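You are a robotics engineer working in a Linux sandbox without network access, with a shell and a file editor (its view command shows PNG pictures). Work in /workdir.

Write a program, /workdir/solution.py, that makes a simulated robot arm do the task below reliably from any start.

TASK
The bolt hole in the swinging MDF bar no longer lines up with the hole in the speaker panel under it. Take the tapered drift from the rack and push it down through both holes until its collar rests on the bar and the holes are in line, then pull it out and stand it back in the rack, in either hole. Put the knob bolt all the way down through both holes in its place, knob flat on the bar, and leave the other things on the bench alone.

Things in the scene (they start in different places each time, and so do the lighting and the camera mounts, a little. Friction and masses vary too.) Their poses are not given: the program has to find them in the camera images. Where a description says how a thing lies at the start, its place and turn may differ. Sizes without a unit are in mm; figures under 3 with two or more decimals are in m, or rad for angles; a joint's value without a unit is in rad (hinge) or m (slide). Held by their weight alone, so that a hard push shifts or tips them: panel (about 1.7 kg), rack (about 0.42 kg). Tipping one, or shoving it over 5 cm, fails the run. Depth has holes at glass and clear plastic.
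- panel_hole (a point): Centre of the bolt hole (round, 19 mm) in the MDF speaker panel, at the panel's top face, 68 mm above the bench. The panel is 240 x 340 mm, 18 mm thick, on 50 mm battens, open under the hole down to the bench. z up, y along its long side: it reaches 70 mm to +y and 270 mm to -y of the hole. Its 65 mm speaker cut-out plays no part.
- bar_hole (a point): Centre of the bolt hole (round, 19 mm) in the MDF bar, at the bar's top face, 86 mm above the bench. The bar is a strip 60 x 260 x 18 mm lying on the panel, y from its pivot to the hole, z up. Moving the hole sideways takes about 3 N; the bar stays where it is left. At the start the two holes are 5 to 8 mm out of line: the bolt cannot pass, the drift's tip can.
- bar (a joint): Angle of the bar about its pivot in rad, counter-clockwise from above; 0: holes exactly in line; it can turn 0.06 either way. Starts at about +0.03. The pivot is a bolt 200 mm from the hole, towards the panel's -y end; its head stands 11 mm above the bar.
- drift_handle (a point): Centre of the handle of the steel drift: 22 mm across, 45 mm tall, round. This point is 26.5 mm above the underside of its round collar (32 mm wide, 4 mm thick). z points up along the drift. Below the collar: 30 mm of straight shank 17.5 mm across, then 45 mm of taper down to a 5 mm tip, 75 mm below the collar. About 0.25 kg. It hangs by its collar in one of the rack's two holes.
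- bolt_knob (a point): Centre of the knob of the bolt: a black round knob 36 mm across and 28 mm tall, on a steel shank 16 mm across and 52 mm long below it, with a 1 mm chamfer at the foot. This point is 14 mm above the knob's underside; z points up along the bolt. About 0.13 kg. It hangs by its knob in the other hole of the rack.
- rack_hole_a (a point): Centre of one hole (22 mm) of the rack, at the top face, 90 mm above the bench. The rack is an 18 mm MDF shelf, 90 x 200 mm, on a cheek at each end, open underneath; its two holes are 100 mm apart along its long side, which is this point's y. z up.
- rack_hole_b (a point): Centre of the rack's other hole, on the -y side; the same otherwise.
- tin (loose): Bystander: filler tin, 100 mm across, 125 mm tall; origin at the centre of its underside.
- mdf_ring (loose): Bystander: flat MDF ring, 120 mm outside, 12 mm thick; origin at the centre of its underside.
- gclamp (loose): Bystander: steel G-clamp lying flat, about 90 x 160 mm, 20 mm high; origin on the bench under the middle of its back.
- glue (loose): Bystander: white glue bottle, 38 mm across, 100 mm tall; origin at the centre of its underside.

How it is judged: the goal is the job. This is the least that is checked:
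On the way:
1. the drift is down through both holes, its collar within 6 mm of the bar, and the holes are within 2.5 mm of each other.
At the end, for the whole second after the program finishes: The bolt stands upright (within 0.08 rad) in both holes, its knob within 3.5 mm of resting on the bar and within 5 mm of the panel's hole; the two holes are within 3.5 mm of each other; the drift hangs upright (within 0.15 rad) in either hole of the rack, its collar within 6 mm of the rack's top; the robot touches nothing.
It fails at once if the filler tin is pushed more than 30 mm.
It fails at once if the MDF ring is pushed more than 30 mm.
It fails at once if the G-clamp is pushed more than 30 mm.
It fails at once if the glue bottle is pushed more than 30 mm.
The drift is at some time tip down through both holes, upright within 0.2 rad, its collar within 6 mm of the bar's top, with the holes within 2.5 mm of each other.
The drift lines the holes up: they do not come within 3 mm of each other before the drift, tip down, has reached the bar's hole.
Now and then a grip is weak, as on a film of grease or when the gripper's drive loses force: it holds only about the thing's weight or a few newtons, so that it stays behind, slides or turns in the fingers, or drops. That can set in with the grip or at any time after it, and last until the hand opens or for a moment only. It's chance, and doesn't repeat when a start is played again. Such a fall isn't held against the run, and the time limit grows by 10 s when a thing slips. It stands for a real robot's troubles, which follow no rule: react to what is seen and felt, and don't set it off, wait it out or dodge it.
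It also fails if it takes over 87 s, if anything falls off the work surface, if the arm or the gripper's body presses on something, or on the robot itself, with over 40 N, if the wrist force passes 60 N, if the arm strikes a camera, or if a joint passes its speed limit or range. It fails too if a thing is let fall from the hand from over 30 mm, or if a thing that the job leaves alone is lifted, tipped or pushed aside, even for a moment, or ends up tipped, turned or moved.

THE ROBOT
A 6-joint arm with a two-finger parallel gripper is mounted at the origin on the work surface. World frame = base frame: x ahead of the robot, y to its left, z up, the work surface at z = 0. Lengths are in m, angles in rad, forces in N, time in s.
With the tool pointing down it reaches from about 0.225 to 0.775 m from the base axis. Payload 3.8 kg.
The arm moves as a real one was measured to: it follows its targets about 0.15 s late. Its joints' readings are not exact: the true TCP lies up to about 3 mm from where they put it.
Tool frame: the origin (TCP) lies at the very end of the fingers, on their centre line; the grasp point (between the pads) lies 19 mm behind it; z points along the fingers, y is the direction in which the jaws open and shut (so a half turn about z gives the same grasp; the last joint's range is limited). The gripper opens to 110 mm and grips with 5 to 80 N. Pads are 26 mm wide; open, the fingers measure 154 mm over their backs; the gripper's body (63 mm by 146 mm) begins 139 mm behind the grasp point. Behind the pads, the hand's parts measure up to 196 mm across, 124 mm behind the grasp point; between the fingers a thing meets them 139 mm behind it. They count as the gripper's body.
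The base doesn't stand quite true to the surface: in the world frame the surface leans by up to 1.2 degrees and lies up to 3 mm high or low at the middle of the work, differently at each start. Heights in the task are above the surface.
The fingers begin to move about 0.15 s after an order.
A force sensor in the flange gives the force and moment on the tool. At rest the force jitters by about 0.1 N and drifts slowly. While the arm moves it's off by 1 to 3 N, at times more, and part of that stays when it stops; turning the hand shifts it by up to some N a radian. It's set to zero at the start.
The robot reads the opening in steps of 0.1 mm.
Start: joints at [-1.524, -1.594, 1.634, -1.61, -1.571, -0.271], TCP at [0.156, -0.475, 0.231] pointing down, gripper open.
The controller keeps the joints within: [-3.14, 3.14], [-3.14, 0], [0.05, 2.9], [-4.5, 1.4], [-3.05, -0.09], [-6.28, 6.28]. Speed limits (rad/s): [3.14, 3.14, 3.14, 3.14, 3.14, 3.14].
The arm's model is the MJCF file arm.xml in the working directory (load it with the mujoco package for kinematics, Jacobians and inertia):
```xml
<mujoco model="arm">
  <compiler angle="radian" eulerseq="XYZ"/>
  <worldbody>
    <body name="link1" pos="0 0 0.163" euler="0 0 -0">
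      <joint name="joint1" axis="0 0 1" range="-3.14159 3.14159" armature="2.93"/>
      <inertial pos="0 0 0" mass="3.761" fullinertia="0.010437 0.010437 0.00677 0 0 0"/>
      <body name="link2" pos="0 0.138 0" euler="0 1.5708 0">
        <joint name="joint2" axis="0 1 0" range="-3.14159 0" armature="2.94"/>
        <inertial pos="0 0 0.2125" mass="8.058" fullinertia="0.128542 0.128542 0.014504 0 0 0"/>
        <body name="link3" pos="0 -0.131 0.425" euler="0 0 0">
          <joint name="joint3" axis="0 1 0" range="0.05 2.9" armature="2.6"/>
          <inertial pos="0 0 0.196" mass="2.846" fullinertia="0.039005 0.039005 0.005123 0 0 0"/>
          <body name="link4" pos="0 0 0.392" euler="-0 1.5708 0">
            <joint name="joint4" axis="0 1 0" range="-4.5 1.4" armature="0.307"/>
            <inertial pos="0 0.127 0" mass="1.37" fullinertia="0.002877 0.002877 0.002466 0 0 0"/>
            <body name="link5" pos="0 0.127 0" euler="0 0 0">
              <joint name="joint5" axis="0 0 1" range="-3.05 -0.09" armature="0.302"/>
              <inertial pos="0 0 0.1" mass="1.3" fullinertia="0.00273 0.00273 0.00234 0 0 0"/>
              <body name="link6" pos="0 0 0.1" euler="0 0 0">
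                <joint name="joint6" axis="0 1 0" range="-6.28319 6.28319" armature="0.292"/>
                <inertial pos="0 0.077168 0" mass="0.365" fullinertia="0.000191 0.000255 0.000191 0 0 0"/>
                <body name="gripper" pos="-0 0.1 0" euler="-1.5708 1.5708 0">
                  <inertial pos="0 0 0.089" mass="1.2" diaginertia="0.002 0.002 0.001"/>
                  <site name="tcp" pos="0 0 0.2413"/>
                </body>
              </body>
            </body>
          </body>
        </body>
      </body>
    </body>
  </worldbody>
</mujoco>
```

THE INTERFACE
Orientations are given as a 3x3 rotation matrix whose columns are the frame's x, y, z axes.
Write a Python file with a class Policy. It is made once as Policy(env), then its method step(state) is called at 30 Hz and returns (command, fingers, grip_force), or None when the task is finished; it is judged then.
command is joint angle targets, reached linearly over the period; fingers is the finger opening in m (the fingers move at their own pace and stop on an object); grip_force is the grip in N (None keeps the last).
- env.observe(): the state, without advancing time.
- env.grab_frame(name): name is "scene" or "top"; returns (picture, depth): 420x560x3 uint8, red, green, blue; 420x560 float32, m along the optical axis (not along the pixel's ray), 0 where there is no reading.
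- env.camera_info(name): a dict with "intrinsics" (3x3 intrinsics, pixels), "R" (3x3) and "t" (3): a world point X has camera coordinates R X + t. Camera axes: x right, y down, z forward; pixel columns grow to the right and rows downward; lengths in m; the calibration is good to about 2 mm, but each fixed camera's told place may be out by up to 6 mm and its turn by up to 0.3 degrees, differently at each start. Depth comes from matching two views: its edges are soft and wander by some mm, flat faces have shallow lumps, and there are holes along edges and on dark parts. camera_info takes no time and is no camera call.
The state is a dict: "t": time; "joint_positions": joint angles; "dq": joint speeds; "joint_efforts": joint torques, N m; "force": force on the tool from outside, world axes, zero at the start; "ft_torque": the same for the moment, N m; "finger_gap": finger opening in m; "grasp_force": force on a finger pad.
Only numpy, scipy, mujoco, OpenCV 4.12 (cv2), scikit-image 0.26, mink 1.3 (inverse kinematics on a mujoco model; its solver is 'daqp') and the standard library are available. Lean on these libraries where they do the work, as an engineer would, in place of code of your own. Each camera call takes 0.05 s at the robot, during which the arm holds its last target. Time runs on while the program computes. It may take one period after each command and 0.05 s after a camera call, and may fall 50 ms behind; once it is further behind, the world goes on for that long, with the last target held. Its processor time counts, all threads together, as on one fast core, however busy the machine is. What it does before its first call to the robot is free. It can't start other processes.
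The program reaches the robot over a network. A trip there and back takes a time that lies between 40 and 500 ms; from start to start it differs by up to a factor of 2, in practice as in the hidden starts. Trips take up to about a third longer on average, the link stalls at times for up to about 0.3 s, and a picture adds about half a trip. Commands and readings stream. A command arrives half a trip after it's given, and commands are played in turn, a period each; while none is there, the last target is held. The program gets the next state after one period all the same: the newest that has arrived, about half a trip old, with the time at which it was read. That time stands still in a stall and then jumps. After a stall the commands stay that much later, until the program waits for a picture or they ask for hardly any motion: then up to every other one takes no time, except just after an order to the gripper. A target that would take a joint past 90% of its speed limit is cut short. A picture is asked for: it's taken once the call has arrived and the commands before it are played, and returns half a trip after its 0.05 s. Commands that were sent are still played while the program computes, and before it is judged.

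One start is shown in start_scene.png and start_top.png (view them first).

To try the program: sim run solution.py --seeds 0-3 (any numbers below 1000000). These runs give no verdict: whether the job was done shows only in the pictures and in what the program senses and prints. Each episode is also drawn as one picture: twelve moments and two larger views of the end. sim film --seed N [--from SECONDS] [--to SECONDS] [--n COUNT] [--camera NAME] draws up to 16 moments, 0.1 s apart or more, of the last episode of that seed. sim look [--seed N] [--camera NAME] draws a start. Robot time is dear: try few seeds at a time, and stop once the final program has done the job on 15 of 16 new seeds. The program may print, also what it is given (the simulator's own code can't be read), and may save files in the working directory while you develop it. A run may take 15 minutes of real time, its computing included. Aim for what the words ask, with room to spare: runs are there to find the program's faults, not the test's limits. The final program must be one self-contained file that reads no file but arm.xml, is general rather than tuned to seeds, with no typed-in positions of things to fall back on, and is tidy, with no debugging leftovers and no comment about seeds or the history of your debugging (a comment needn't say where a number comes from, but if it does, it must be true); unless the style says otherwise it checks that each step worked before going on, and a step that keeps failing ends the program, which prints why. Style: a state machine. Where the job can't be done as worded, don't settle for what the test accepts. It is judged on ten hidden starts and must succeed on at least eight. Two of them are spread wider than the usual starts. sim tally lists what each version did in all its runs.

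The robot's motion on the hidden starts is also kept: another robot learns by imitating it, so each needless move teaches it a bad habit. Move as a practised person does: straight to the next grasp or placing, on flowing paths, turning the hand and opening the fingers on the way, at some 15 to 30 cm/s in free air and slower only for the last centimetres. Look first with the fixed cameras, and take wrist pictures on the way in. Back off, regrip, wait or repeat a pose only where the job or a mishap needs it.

View /workdir/start_scene.png

View /workdir/start_top.png

```bash
cd /workdir; ls -la; cat arm.xml; sim --help; nproc; python -V
```

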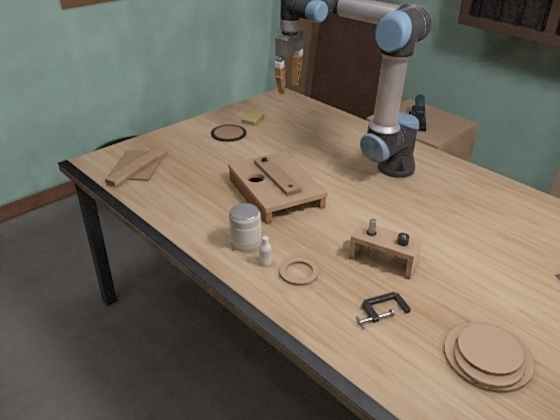

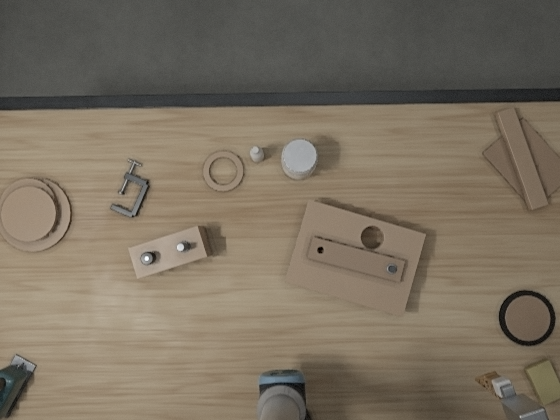

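```text
total 592
drwxr-xr-x  3 agent agent   4096 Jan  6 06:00 .
drwxr-xr-x 23 root  root    4096 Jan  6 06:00 ..
-rw-r--r--  1 agent agent   1907 Jan  1  1970 arm.xml
drwxr-xr-x  2 agent agent   4096 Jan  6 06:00 pics
-rw-r--r--  1 agent agent 309417 Jan  1  1970 start_scene.png
-rw-r--r--  1 agent agent 278025 Jan  1  1970 start_top.png
<mujoco model="arm">
  <compiler angle="radian" eulerseq="XYZ"/>
  <worldbody>
    <body name="link1" pos="0 0 0.163" euler="0 0 -0">
      <joint name="joint1" axis="0 0 1" range="-3.14159 3.14159" armature="2.93"/>
      <inertial pos="0 0 0" mass="3.761" fullinertia="0.010437 0.010437 0.00677 0 0 0"/>
      <body name="link2" pos="0 0.138 0" euler="0 1.5708 0">
        <joint name="joint2" axis="0 1 0" range="-3.14159 0" armature="2.94"/>
        <inertial pos="0 0 0.2125" mass="8.058" fullinertia="0.128542 0.128542 0.014504 0 0 0"/>
        <body name="link3" pos="0 -0.131 0.425" euler="0 0 0">
          <joint name="joint3" axis="0 1 0" range="0.05 2.9" armature="2.6"/>
          <inertial pos="0 0 0.196" mass="2.846" fullinertia="0.039005 0.039005 0.005123 0 0 0"/>
          <body name="link4" pos="0 0 0.392" euler="-0 1.5708 0">
            <joint name="joint4" axis="0 1 0" range="-4.5 1.4" armature="0.307"/>
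            <inertial pos="0 0.127 0" mass="1.37" fullinertia="0.002877 0.002877 0.002466 0 0 0"/>
            <body name="link5" pos="0 0.127 0" euler="0 0 0">
              <joint name="joint5" axis="0 0 1" range="-3.05 -0.09" armature="0.302"/>
              <inertial pos="0 0 0.1" mass="1.3" fullinertia="0.00273 0.00273 0.00234 0 0 0"/>
              <body name="link6" pos="0 0 0.1" euler="0 0 0">
                <joint name="joint6" axis="0 1 0" range="-6.28319 6.28319" armature="0.292"/>
                <inertial pos="0 0.077168 0" mass="0.365" fullinertia="0.000191 0.000255 0.000191 0 0 0"/>
                <body name="gripper" pos="-0 0.1 0" euler="-1.5708 1.5708 0">
                  <inertial pos="0 0 0.089" mass="1.2" diaginertia="0.002 0.002 0.001"/>
                  <site name="tcp" pos="0 0 0.2413"/>
                </body>
              </body>
            </body>
          </body>
        </body>
      </body>
    </body>
  </worldbody>
</mujoco>usage: sim [-h] {run,look,film,tally} ...

positional arguments:
  {run,look,film,tally}

options:
  -h, --help            show this help message and exit
4
Python 3.13.15
```

```bash
cd /workdir; for c in run look film tally; do sim $c --help; done; ls pics; sim tally
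```

```text
usage: sim run [-h] [--seeds SEEDS] [--film] program

positional arguments:
  program

options:
  -h, --help     show this help message and exit
  --seeds SEEDS
  --film
usage: sim look [-h] [--seed SEED] [--camera CAMERA]

options:
  -h, --help       show this help message and exit
  --seed SEED
  --camera CAMERA
usage: sim film [-h] [--seed SEED] [--from START] [--to STOP] [--n N]
                [--camera CAMERA]

options:
  -h, --help       show this help message and exit
  --seed SEED
  --from START
  --to STOP
  --n N
  --camera CAMERA
usage: sim tally [-h] [program]

positional arguments:
  program

options:
  -h, --help  show this help message and exit
no runs yet
```

```bash
cd /workdir; mkdir -p data; cat > cap.py <<'E'
import numpy as np, pickle, time, os
class Policy:
    def __init__(s, env):
        s.env=env; s.n=0
        d={}
        t0=env.observe()
        for c in ('top','scene'):
            d[c]=dict(info=env.camera_info(c),frames=[])
            for k in range(2):
                d[c]['frames'].append(env.grab_frame(c))
                print(c,env.observe()['t'])
        d['state']=t0
        n=len([f for f in os.listdir('/workdir/data') if f.startswith('cap')])
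        pickle.dump(d,open(f'/workdir/data/cap{n}.pkl','wb'))
        if n==0: print(t0,d['top']['info'],d['scene']['info'])
    def step(s,st):
        return None
E
time sim run cap.py --seeds 0-7; ls data pics
```

```text
seed 0: ran (1.87 s)
  peaks (forces smoothed over 0.04 s; joint_speed as a share of its limit): {'wrist_N': 0.05, 'joint_speed': 0.0}
  printed:
    top 0.1167
    top 0.2583
    scene 0.4
    scene 0.5417
seed 1: ran (1.75 s)
  peaks (forces smoothed over 0.04 s; joint_speed as a share of its limit): {'wrist_N': 0.03, 'joint_speed': 0.0}
  printed:
    top 0.0833
    top 0.2083
    scene 0.3167
    scene 0.4333
    {'t': 0.0, 'joint_positions': array([-1.5243  , -1.594296,  1.6338  , -1.610304, -1.5708  , -0.271296]), 'dq': array([-9.42256878e-04,  1.10129538e-05, -1.05296138e-03,  1.89484277e-04,
            1.17452236e-03,  1.40928248e-03]), 'joint_efforts': array([ 4.32176615e-01, -2.34133340e+01, -2.45331241e+01, -2.82535248e+00,
            7.88057139e-02,  2.39273243e-02]), 'force': array([0., 0., 0.]), 'ft_torque': array([0.00653067, 0.00435353, 0.00246083]), 'grasp_force': 0.0, 'finger_gap': 0.110484} {'intrinsics': array([[424.27917496,   0.        , 282.41662319],
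           [  0.        , 424.27917496, 212.06958871],
           [  0.        ,   0.        ,   1.        ]]), 'R': array([[-2.01637711e-02, -9.99796285e-01, -9.00630165e-04],
           [-9.97623723e-01,  2.01792975e-02, -6.58764309e-02],
           [ 6.58811849e-02, -4.29827252e-04, -9.97827382e-01]]), 't': array([0.01875731, 0.61965371, 1.21570045])} {'intrinsics': array([[535.77254183,   0.        , 292.67610732],
           [  0.        , 535.77254183, 203.97860857],
           [  0.        ,   0.        ,   1.        ]]), 'R': array([[-0.68863465,  0.72489544,  0.01757606],
           [ 0.39495387,  0.39530504, -0.82930414],
           [-0.6081067 , -0.56414584, -0.55852101]]), 't': array([ 0.40443036, -0.18265434,  2.16434567])}
seed 2: ran (1.81 s)
  peaks (forces smoothed over 0.04 s; joint_speed as a share of its limit): {'wrist_N': 0.02, 'joint_speed': 0.0}
  printed:
    top 0.1
    top 0.2333
    scene 0.3583
    scene 0.4833
seed 3: ran (1.84 s)
  peaks (forces smoothed over 0.04 s; joint_speed as a share of its limit): {'wrist_N': 0.02, 'joint_speed': 0.0}
  printed:
    top 0.1083
    top 0.2333
    scene 0.3833
    scene 0.5167
seed 4: ran (1.8 s, 0.05 s of it while the program computed)
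  peaks (forces smoothed over 0.04 s; joint_speed as a share of its limit): {'wrist_N': 0.05, 'joint_speed': 0.0}
  printed:
    top 0.1333
    top 0.2583
    scene 0.375
    scene 0.4833
seed 5: ran (1.93 s)
  peaks (forces smoothed over 0.04 s; joint_speed as a share of its limit): {'wrist_N': 0.02, 'joint_speed': 0.0}
  printed:
    top 0.125
    top 0.2833
    scene 0.4417
    scene 0.6
seed 6: ran (1.85 s, 0.07 s of it while the program computed)
  peaks (forces smoothed over 0.04 s; joint_speed as a share of its limit): {'wrist_N': 0.03, 'joint_speed': 0.0}
  printed:
    top 0.1583
    top 0.2833
    scene 0.4
    scene 0.525
seed 7: ran (1.97 s, 0.07 s of it while the program computed)
  peaks (forces smoothed over 0.04 s; joint_speed as a share of its limit): {'wrist_N': 0.06, 'joint_speed': 0.0}
  printed:
    top 0.1833
    top 0.3417
    scene 0.4917
    scene 0.6417
8 run
data:
cap0.pkl
cap1.pkl
cap2.pkl
cap3.pkl
cap4.pkl
cap5.pkl
cap6.pkl
cap7.pkl

pics:

real	0m15.514s
user	0m0.025s
sys	0m0.013s
```

```bash
cd /workdir; cat > v1.py <<'E'
import pickle,numpy as np,cv2
rows=[];r2=[]
for i in range(8):
    d=pickle.load(open(f'data/cap{i}.pkl','rb'))
    rows.append(d['top']['frames'][0][0][...,::-1]); r2.append(d['scene']['frames'][0][0][...,::-1])
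    for c in('top','scene'):
        I=d[c]['info']; print(i,c,np.round(-I['R'].T@I['t'],3),np.round(I['intrinsics'][[0,0,1],[0,2,2]],1))
cv2.imwrite('pics/tops.png',np.vstack([np.hstack(rows[k:k+3]+[0*rows[0]]*(3-len(rows[k:k+3]))) for k in (0,3,6)]))
cv2.imwrite('pics/scenes.png',np.vstack([np.hstack(r2[k:k+3]+[0*rows[0]]*(3-len(rows[k:k+3]))) for k in (0,3,6)]))
E
python v1.py
```

View /workdir/pics/tops.png

View /workdir/pics/scenes.png

```text
0 top [0.538 0.007 1.254] [424.3 282.4 212.1]
0 scene [1.667 1.    1.05 ] [535.8 292.7 204. ]
1 top [0.525 0.005 1.257] [424.3 282.4 212.1]
1 scene [1.662 1.011 1.11 ] [535.8 292.7 204. ]
2 top [ 0.517 -0.002  1.255] [424.3 282.4 212.1]
2 scene [1.643 1.005 1.118] [535.8 292.7 204. ]
3 top [ 0.536 -0.019  1.234] [424.3 282.4 212.1]
3 scene [1.647 1.008 1.121] [535.8 292.7 204. ]
4 top [ 0.528 -0.004  1.243] [424.3 282.4 212.1]
4 scene [1.653 0.989 1.109] [535.8 292.7 204. ]
5 top [ 0.534 -0.003  1.26 ] [424.3 282.4 212.1]
5 scene [1.675 1.04  1.081] [535.8 292.7 204. ]
6 top [ 0.503 -0.024  1.237] [424.3 282.4 212.1]
6 scene [1.631 0.986 1.095] [535.8 292.7 204. ]
7 top [ 0.573 -0.013  1.249] [424.3 282.4 212.1]
7 scene [1.664 1.011 1.091] [535.8 292.7 204. ]
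```

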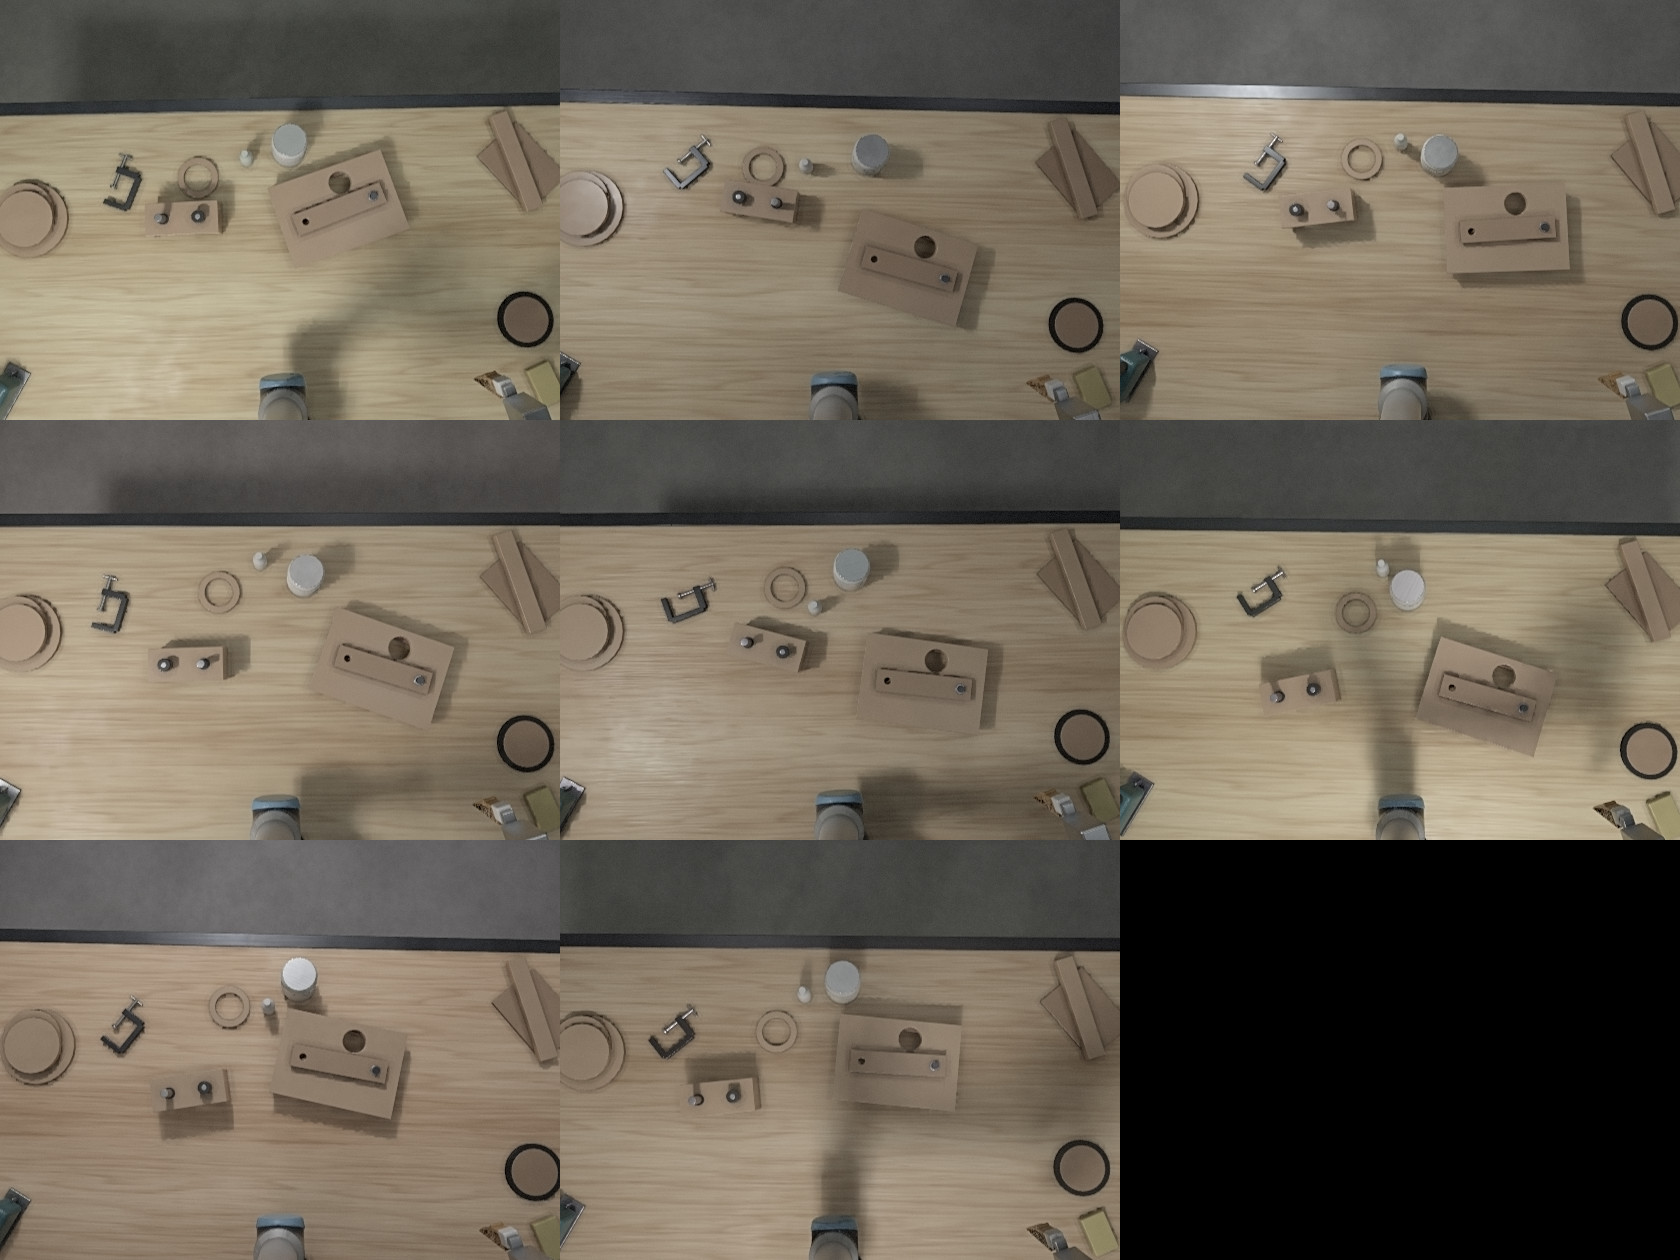

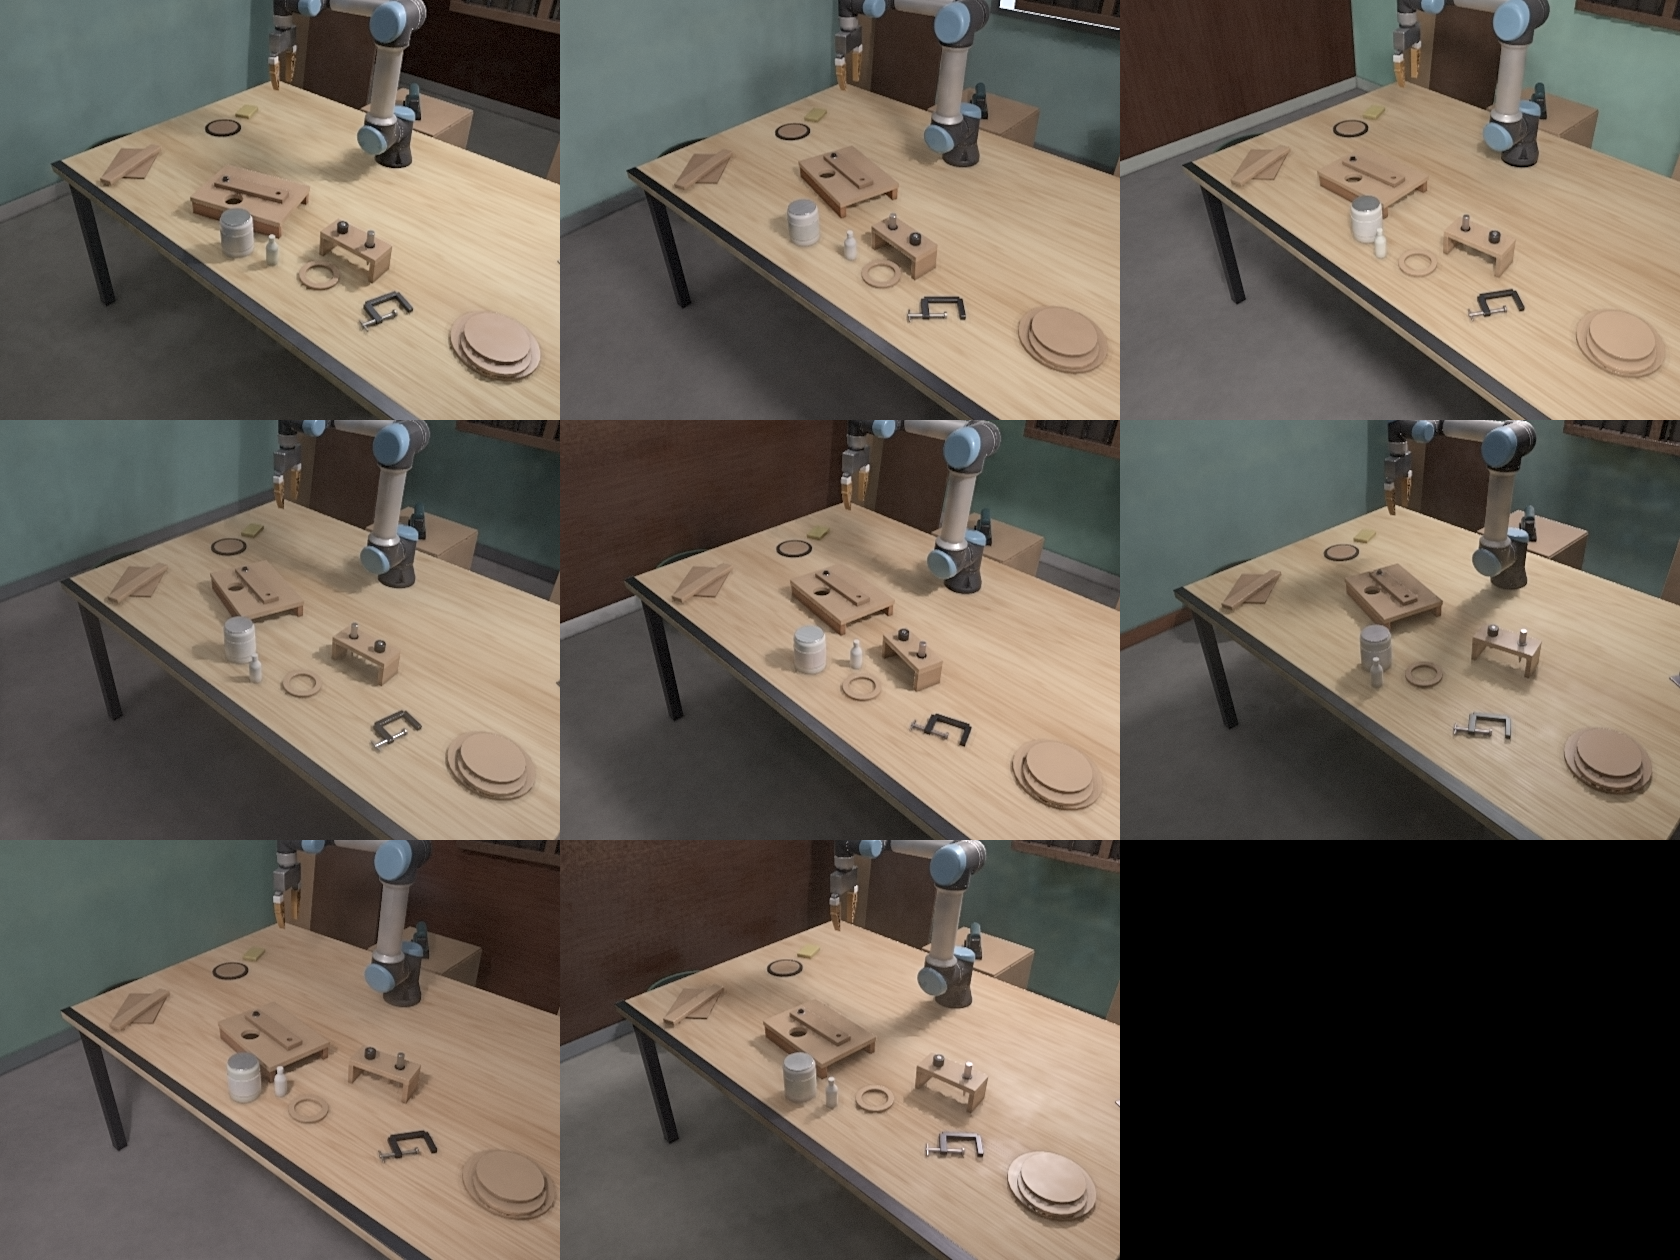

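```bash
cd /workdir; cat > v2.py <<'E'
import pickle,numpy as np,cv2
def cloud(I,dep):
    K=I['intrinsics'];v,u=np.mgrid[:420,:560]
    P=np.stack([(u-K[0,2])/K[0,0]*dep,(v-K[1,2])/K[1,1]*dep,dep],-1)
    return (P-I['t'])@I['R']
out=[]
for i in (0,1,5):
    d=pickle.load(open(f'data/cap{i}.pkl','rb'))
    im,dep=d['top']['frames'][0]
    W=cloud(d['top']['info'],dep)
    sl=np.s_[140:320,130:440]
    z=cv2.applyColorMap(np.clip((W[...,2]+.01)/.16*255,0,255).astype('u1'),cv2.COLORMAP_TURBO); z[dep==0]=0
    out.append(np.hstack([cv2.resize(a[sl],None,fx=3,fy=3,interpolation=cv2.INTER_NEAREST) for a in (im[...,::-1],z)]))
    d2=d['top']['frames'][1][1]; m=(dep>0)&(d2>0); print(np.std((dep-d2)[sl][m[sl]]),np.median(np.abs(dep-d2)[sl]), np.std(im.astype(float)-d['top']['frames'][1][0]))
cv2.imwrite('pics/a.png',np.vstack(out))
E
python v2.py
```

View /workdir/pics/a.png

```text
0.0044864058 0.0027939677 2.1283891042748944
0.0044849524 0.0028157234 2.295098455118733
0.00430442 0.0027903318 2.137309531220746
```

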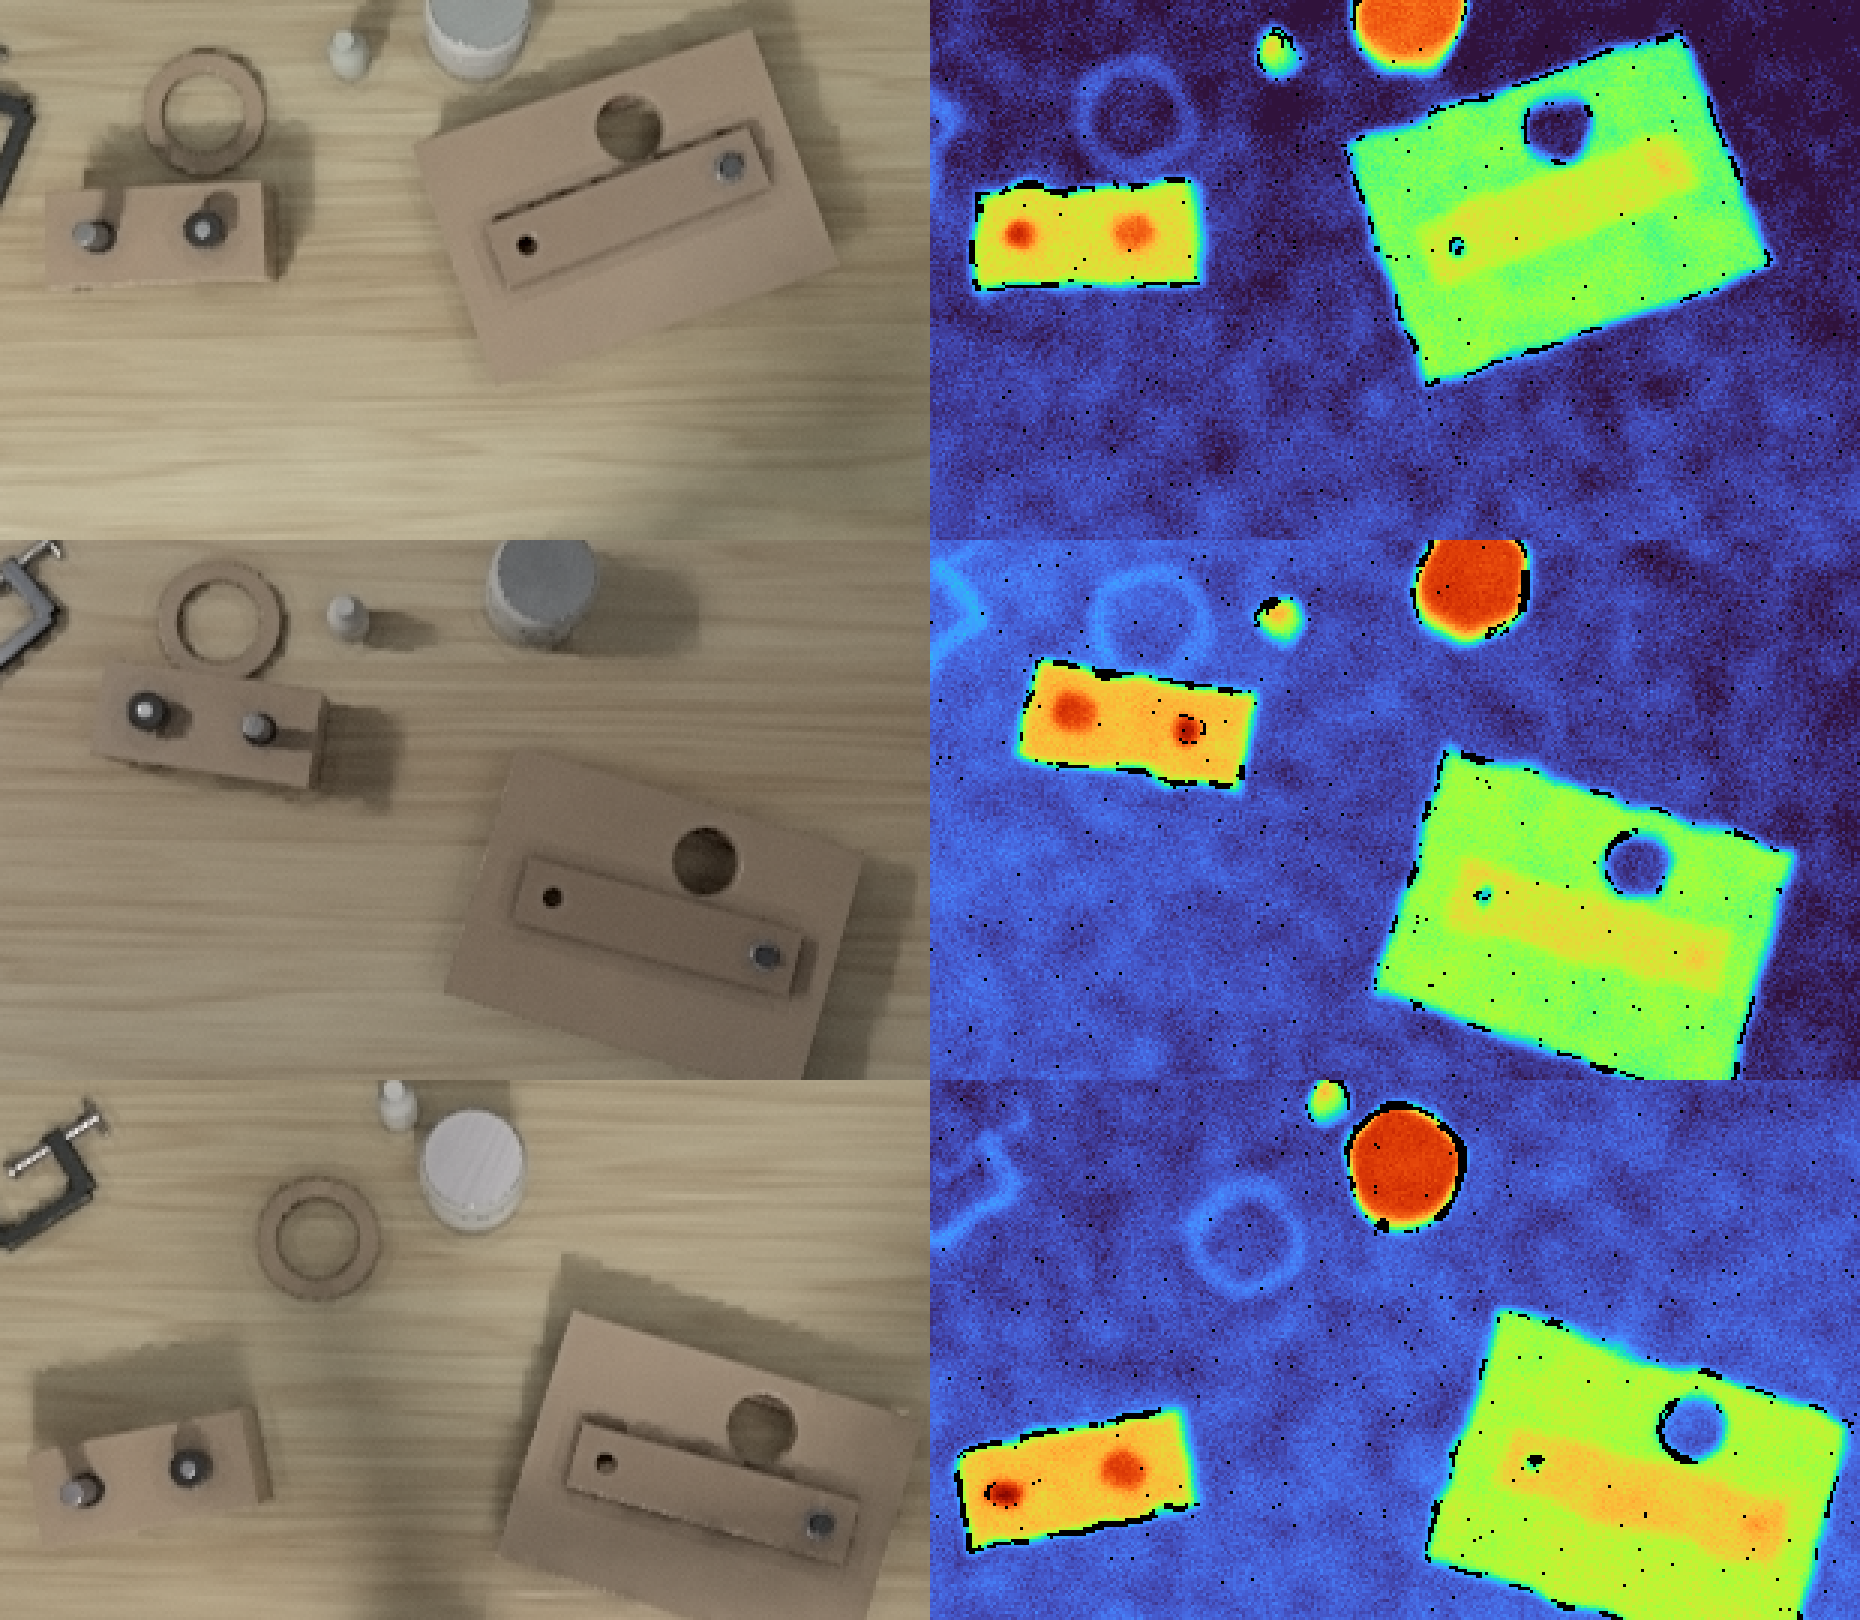

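```bash
cd /workdir; cat > per.py <<'E'
import pickle,numpy as np,cv2
from scipy import ndimage as ndi
def cloud(I,dep):
    K=I['intrinsics'];v,u=np.mgrid[:420,:560]
    P=np.stack([(u-K[0,2])/K[0,0]*dep,(v-K[1,2])/K[1,1]*dep,dep],-1)
    return (P-I['t'])@I['R']
def proj(I,X):
    c=X@I['R'].T+I['t']; c=c@I['intrinsics'].T; return c[...,:2]/c[...,2:]
def plane(W,ok):
    m=ok&(W[...,0]>.2)&(W[...,0]<.85)&(abs(W[...,1])<.55)&(abs(W[...,2])<.025)
    P=W[m][::5];A=np.c_[P[:,:2],np.ones(len(P))];k=np.ones(len(P),bool)
    for th in (.01,.007,.006,.006):
        c=np.linalg.lstsq(A[k],P[k,2],rcond=None)[0];k=abs(A@c-P[:,2])<th
    return c
if __name__=='__main__':
  out=[]
  for i in range(8):
    d=pickle.load(open(f'data/cap{i}.pkl','rb'))
    I=d['top']['info'];im,dep=d['top']['frames'][0]
    W=cloud(I,dep);c=plane(W,dep>0)
    Ws=cloud(d['scene']['info'],d['scene']['frames'][0][1]);cs=plane(Ws,d['scene']['frames'][0][1]>0)
    h=W[...,2]-W[...,:2]@c[:2]-c[2]
    print(i,np.degrees(c[:2]).round(2),round(c@[.55,0,1]*1e3,1),np.degrees(cs[:2]).round(2),round(cs@[.55,0,1]*1e3,1))
    lab,n=ndi.label((h>.05)&(h<.16)&(dep>0))
    row=[]
    for k in range(1,n+1):
        m=lab==k
        if m.sum()<1500: continue
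        r=cv2.minAreaRect(W[m][:,:2].astype('f4')*1000); print('   ',m.sum(),np.round(r[0]),np.round(r[1]),round(r[2],1),round(np.median(h[m])*1e3,1))
        if abs(max(r[1])-200)<25 or abs(max(r[1])-340)<25:
            u,v=proj(I,np.array([r[0][0]/1e3,r[0][1]/1e3,.09])).astype(int)
            if max(r[1])<300: row.insert(0,im[v-18:v+18,u-40:u+40])
            else: row.append(im[v-22:v+14,u-50:u+50])
    out.append(cv2.resize(np.hstack(row)[...,::-1],None,fx=8,fy=8,interpolation=cv2.INTER_NEAREST))
  cv2.imwrite('pics/a.png',np.vstack([o for o in out if o.shape==out[0].shape]))
E
python per.py
```

View /workdir/pics/a.png

```text
0 [-1.02  0.26] -3.4 [-0.87  0.08] -7.6
    9341 [ 627. -153.] [244. 343.] 17.7 68.4
    2293 [609. 291.] [211.  97.] 89.9 88.8
1 [0.37 0.84] 1.7 [0.26 1.01] -4.1
    2237 [650. 230.] [211.  94.] 82.9 90.1
    9576 [ 470. -197.] [345. 244.] 72.8 68.8
2 [1.12 0.14] 3.9 [1.1  0.21] -2.6
    9539 [ 559. -274.] [241. 345.] 3.4 68.1
    2292 [604. 260.] [ 93. 212.] 8.3 88.9
3 [-0.05  0.75] 1.3 [-0.22  0.76] 3.2
    9981 [ 520. -283.] [349. 243.] 70.9 68.5
    2566 [534. 256.] [ 99. 221.] 2.9 90.6
4 [-0.05  0.98] -4.8 [-0.2   0.81] 7.1
    2373 [568. 208.] [210.  96.] 74.6 90.2
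    9605 [ 460. -227.] [345. 243.] 80.7 69.0
5 [-0.77 -0.21] 5.2 [-0.88 -0.26] 7.7
    9808 [ 446. -224.] [344. 242.] 72.5 68.3
    2368 [449. 303.] [ 92. 214.] 12.5 89.3
6 [0.74 0.86] 0.1 [0.29 0.98] 11.4
    9732 [ 591. -143.] [343. 245.] 79.1 67.9
    2456 [501. 272.] [ 94. 221.] 10.0 89.2
7 [-0.73 -0.06] 0.3 [-0.47 -0.02] 7.0
    9536 [ 595. -164.] [347. 245.] 85.8 68.5
    2399 [491. 335.] [ 98. 215.] 6.6 90.0
```

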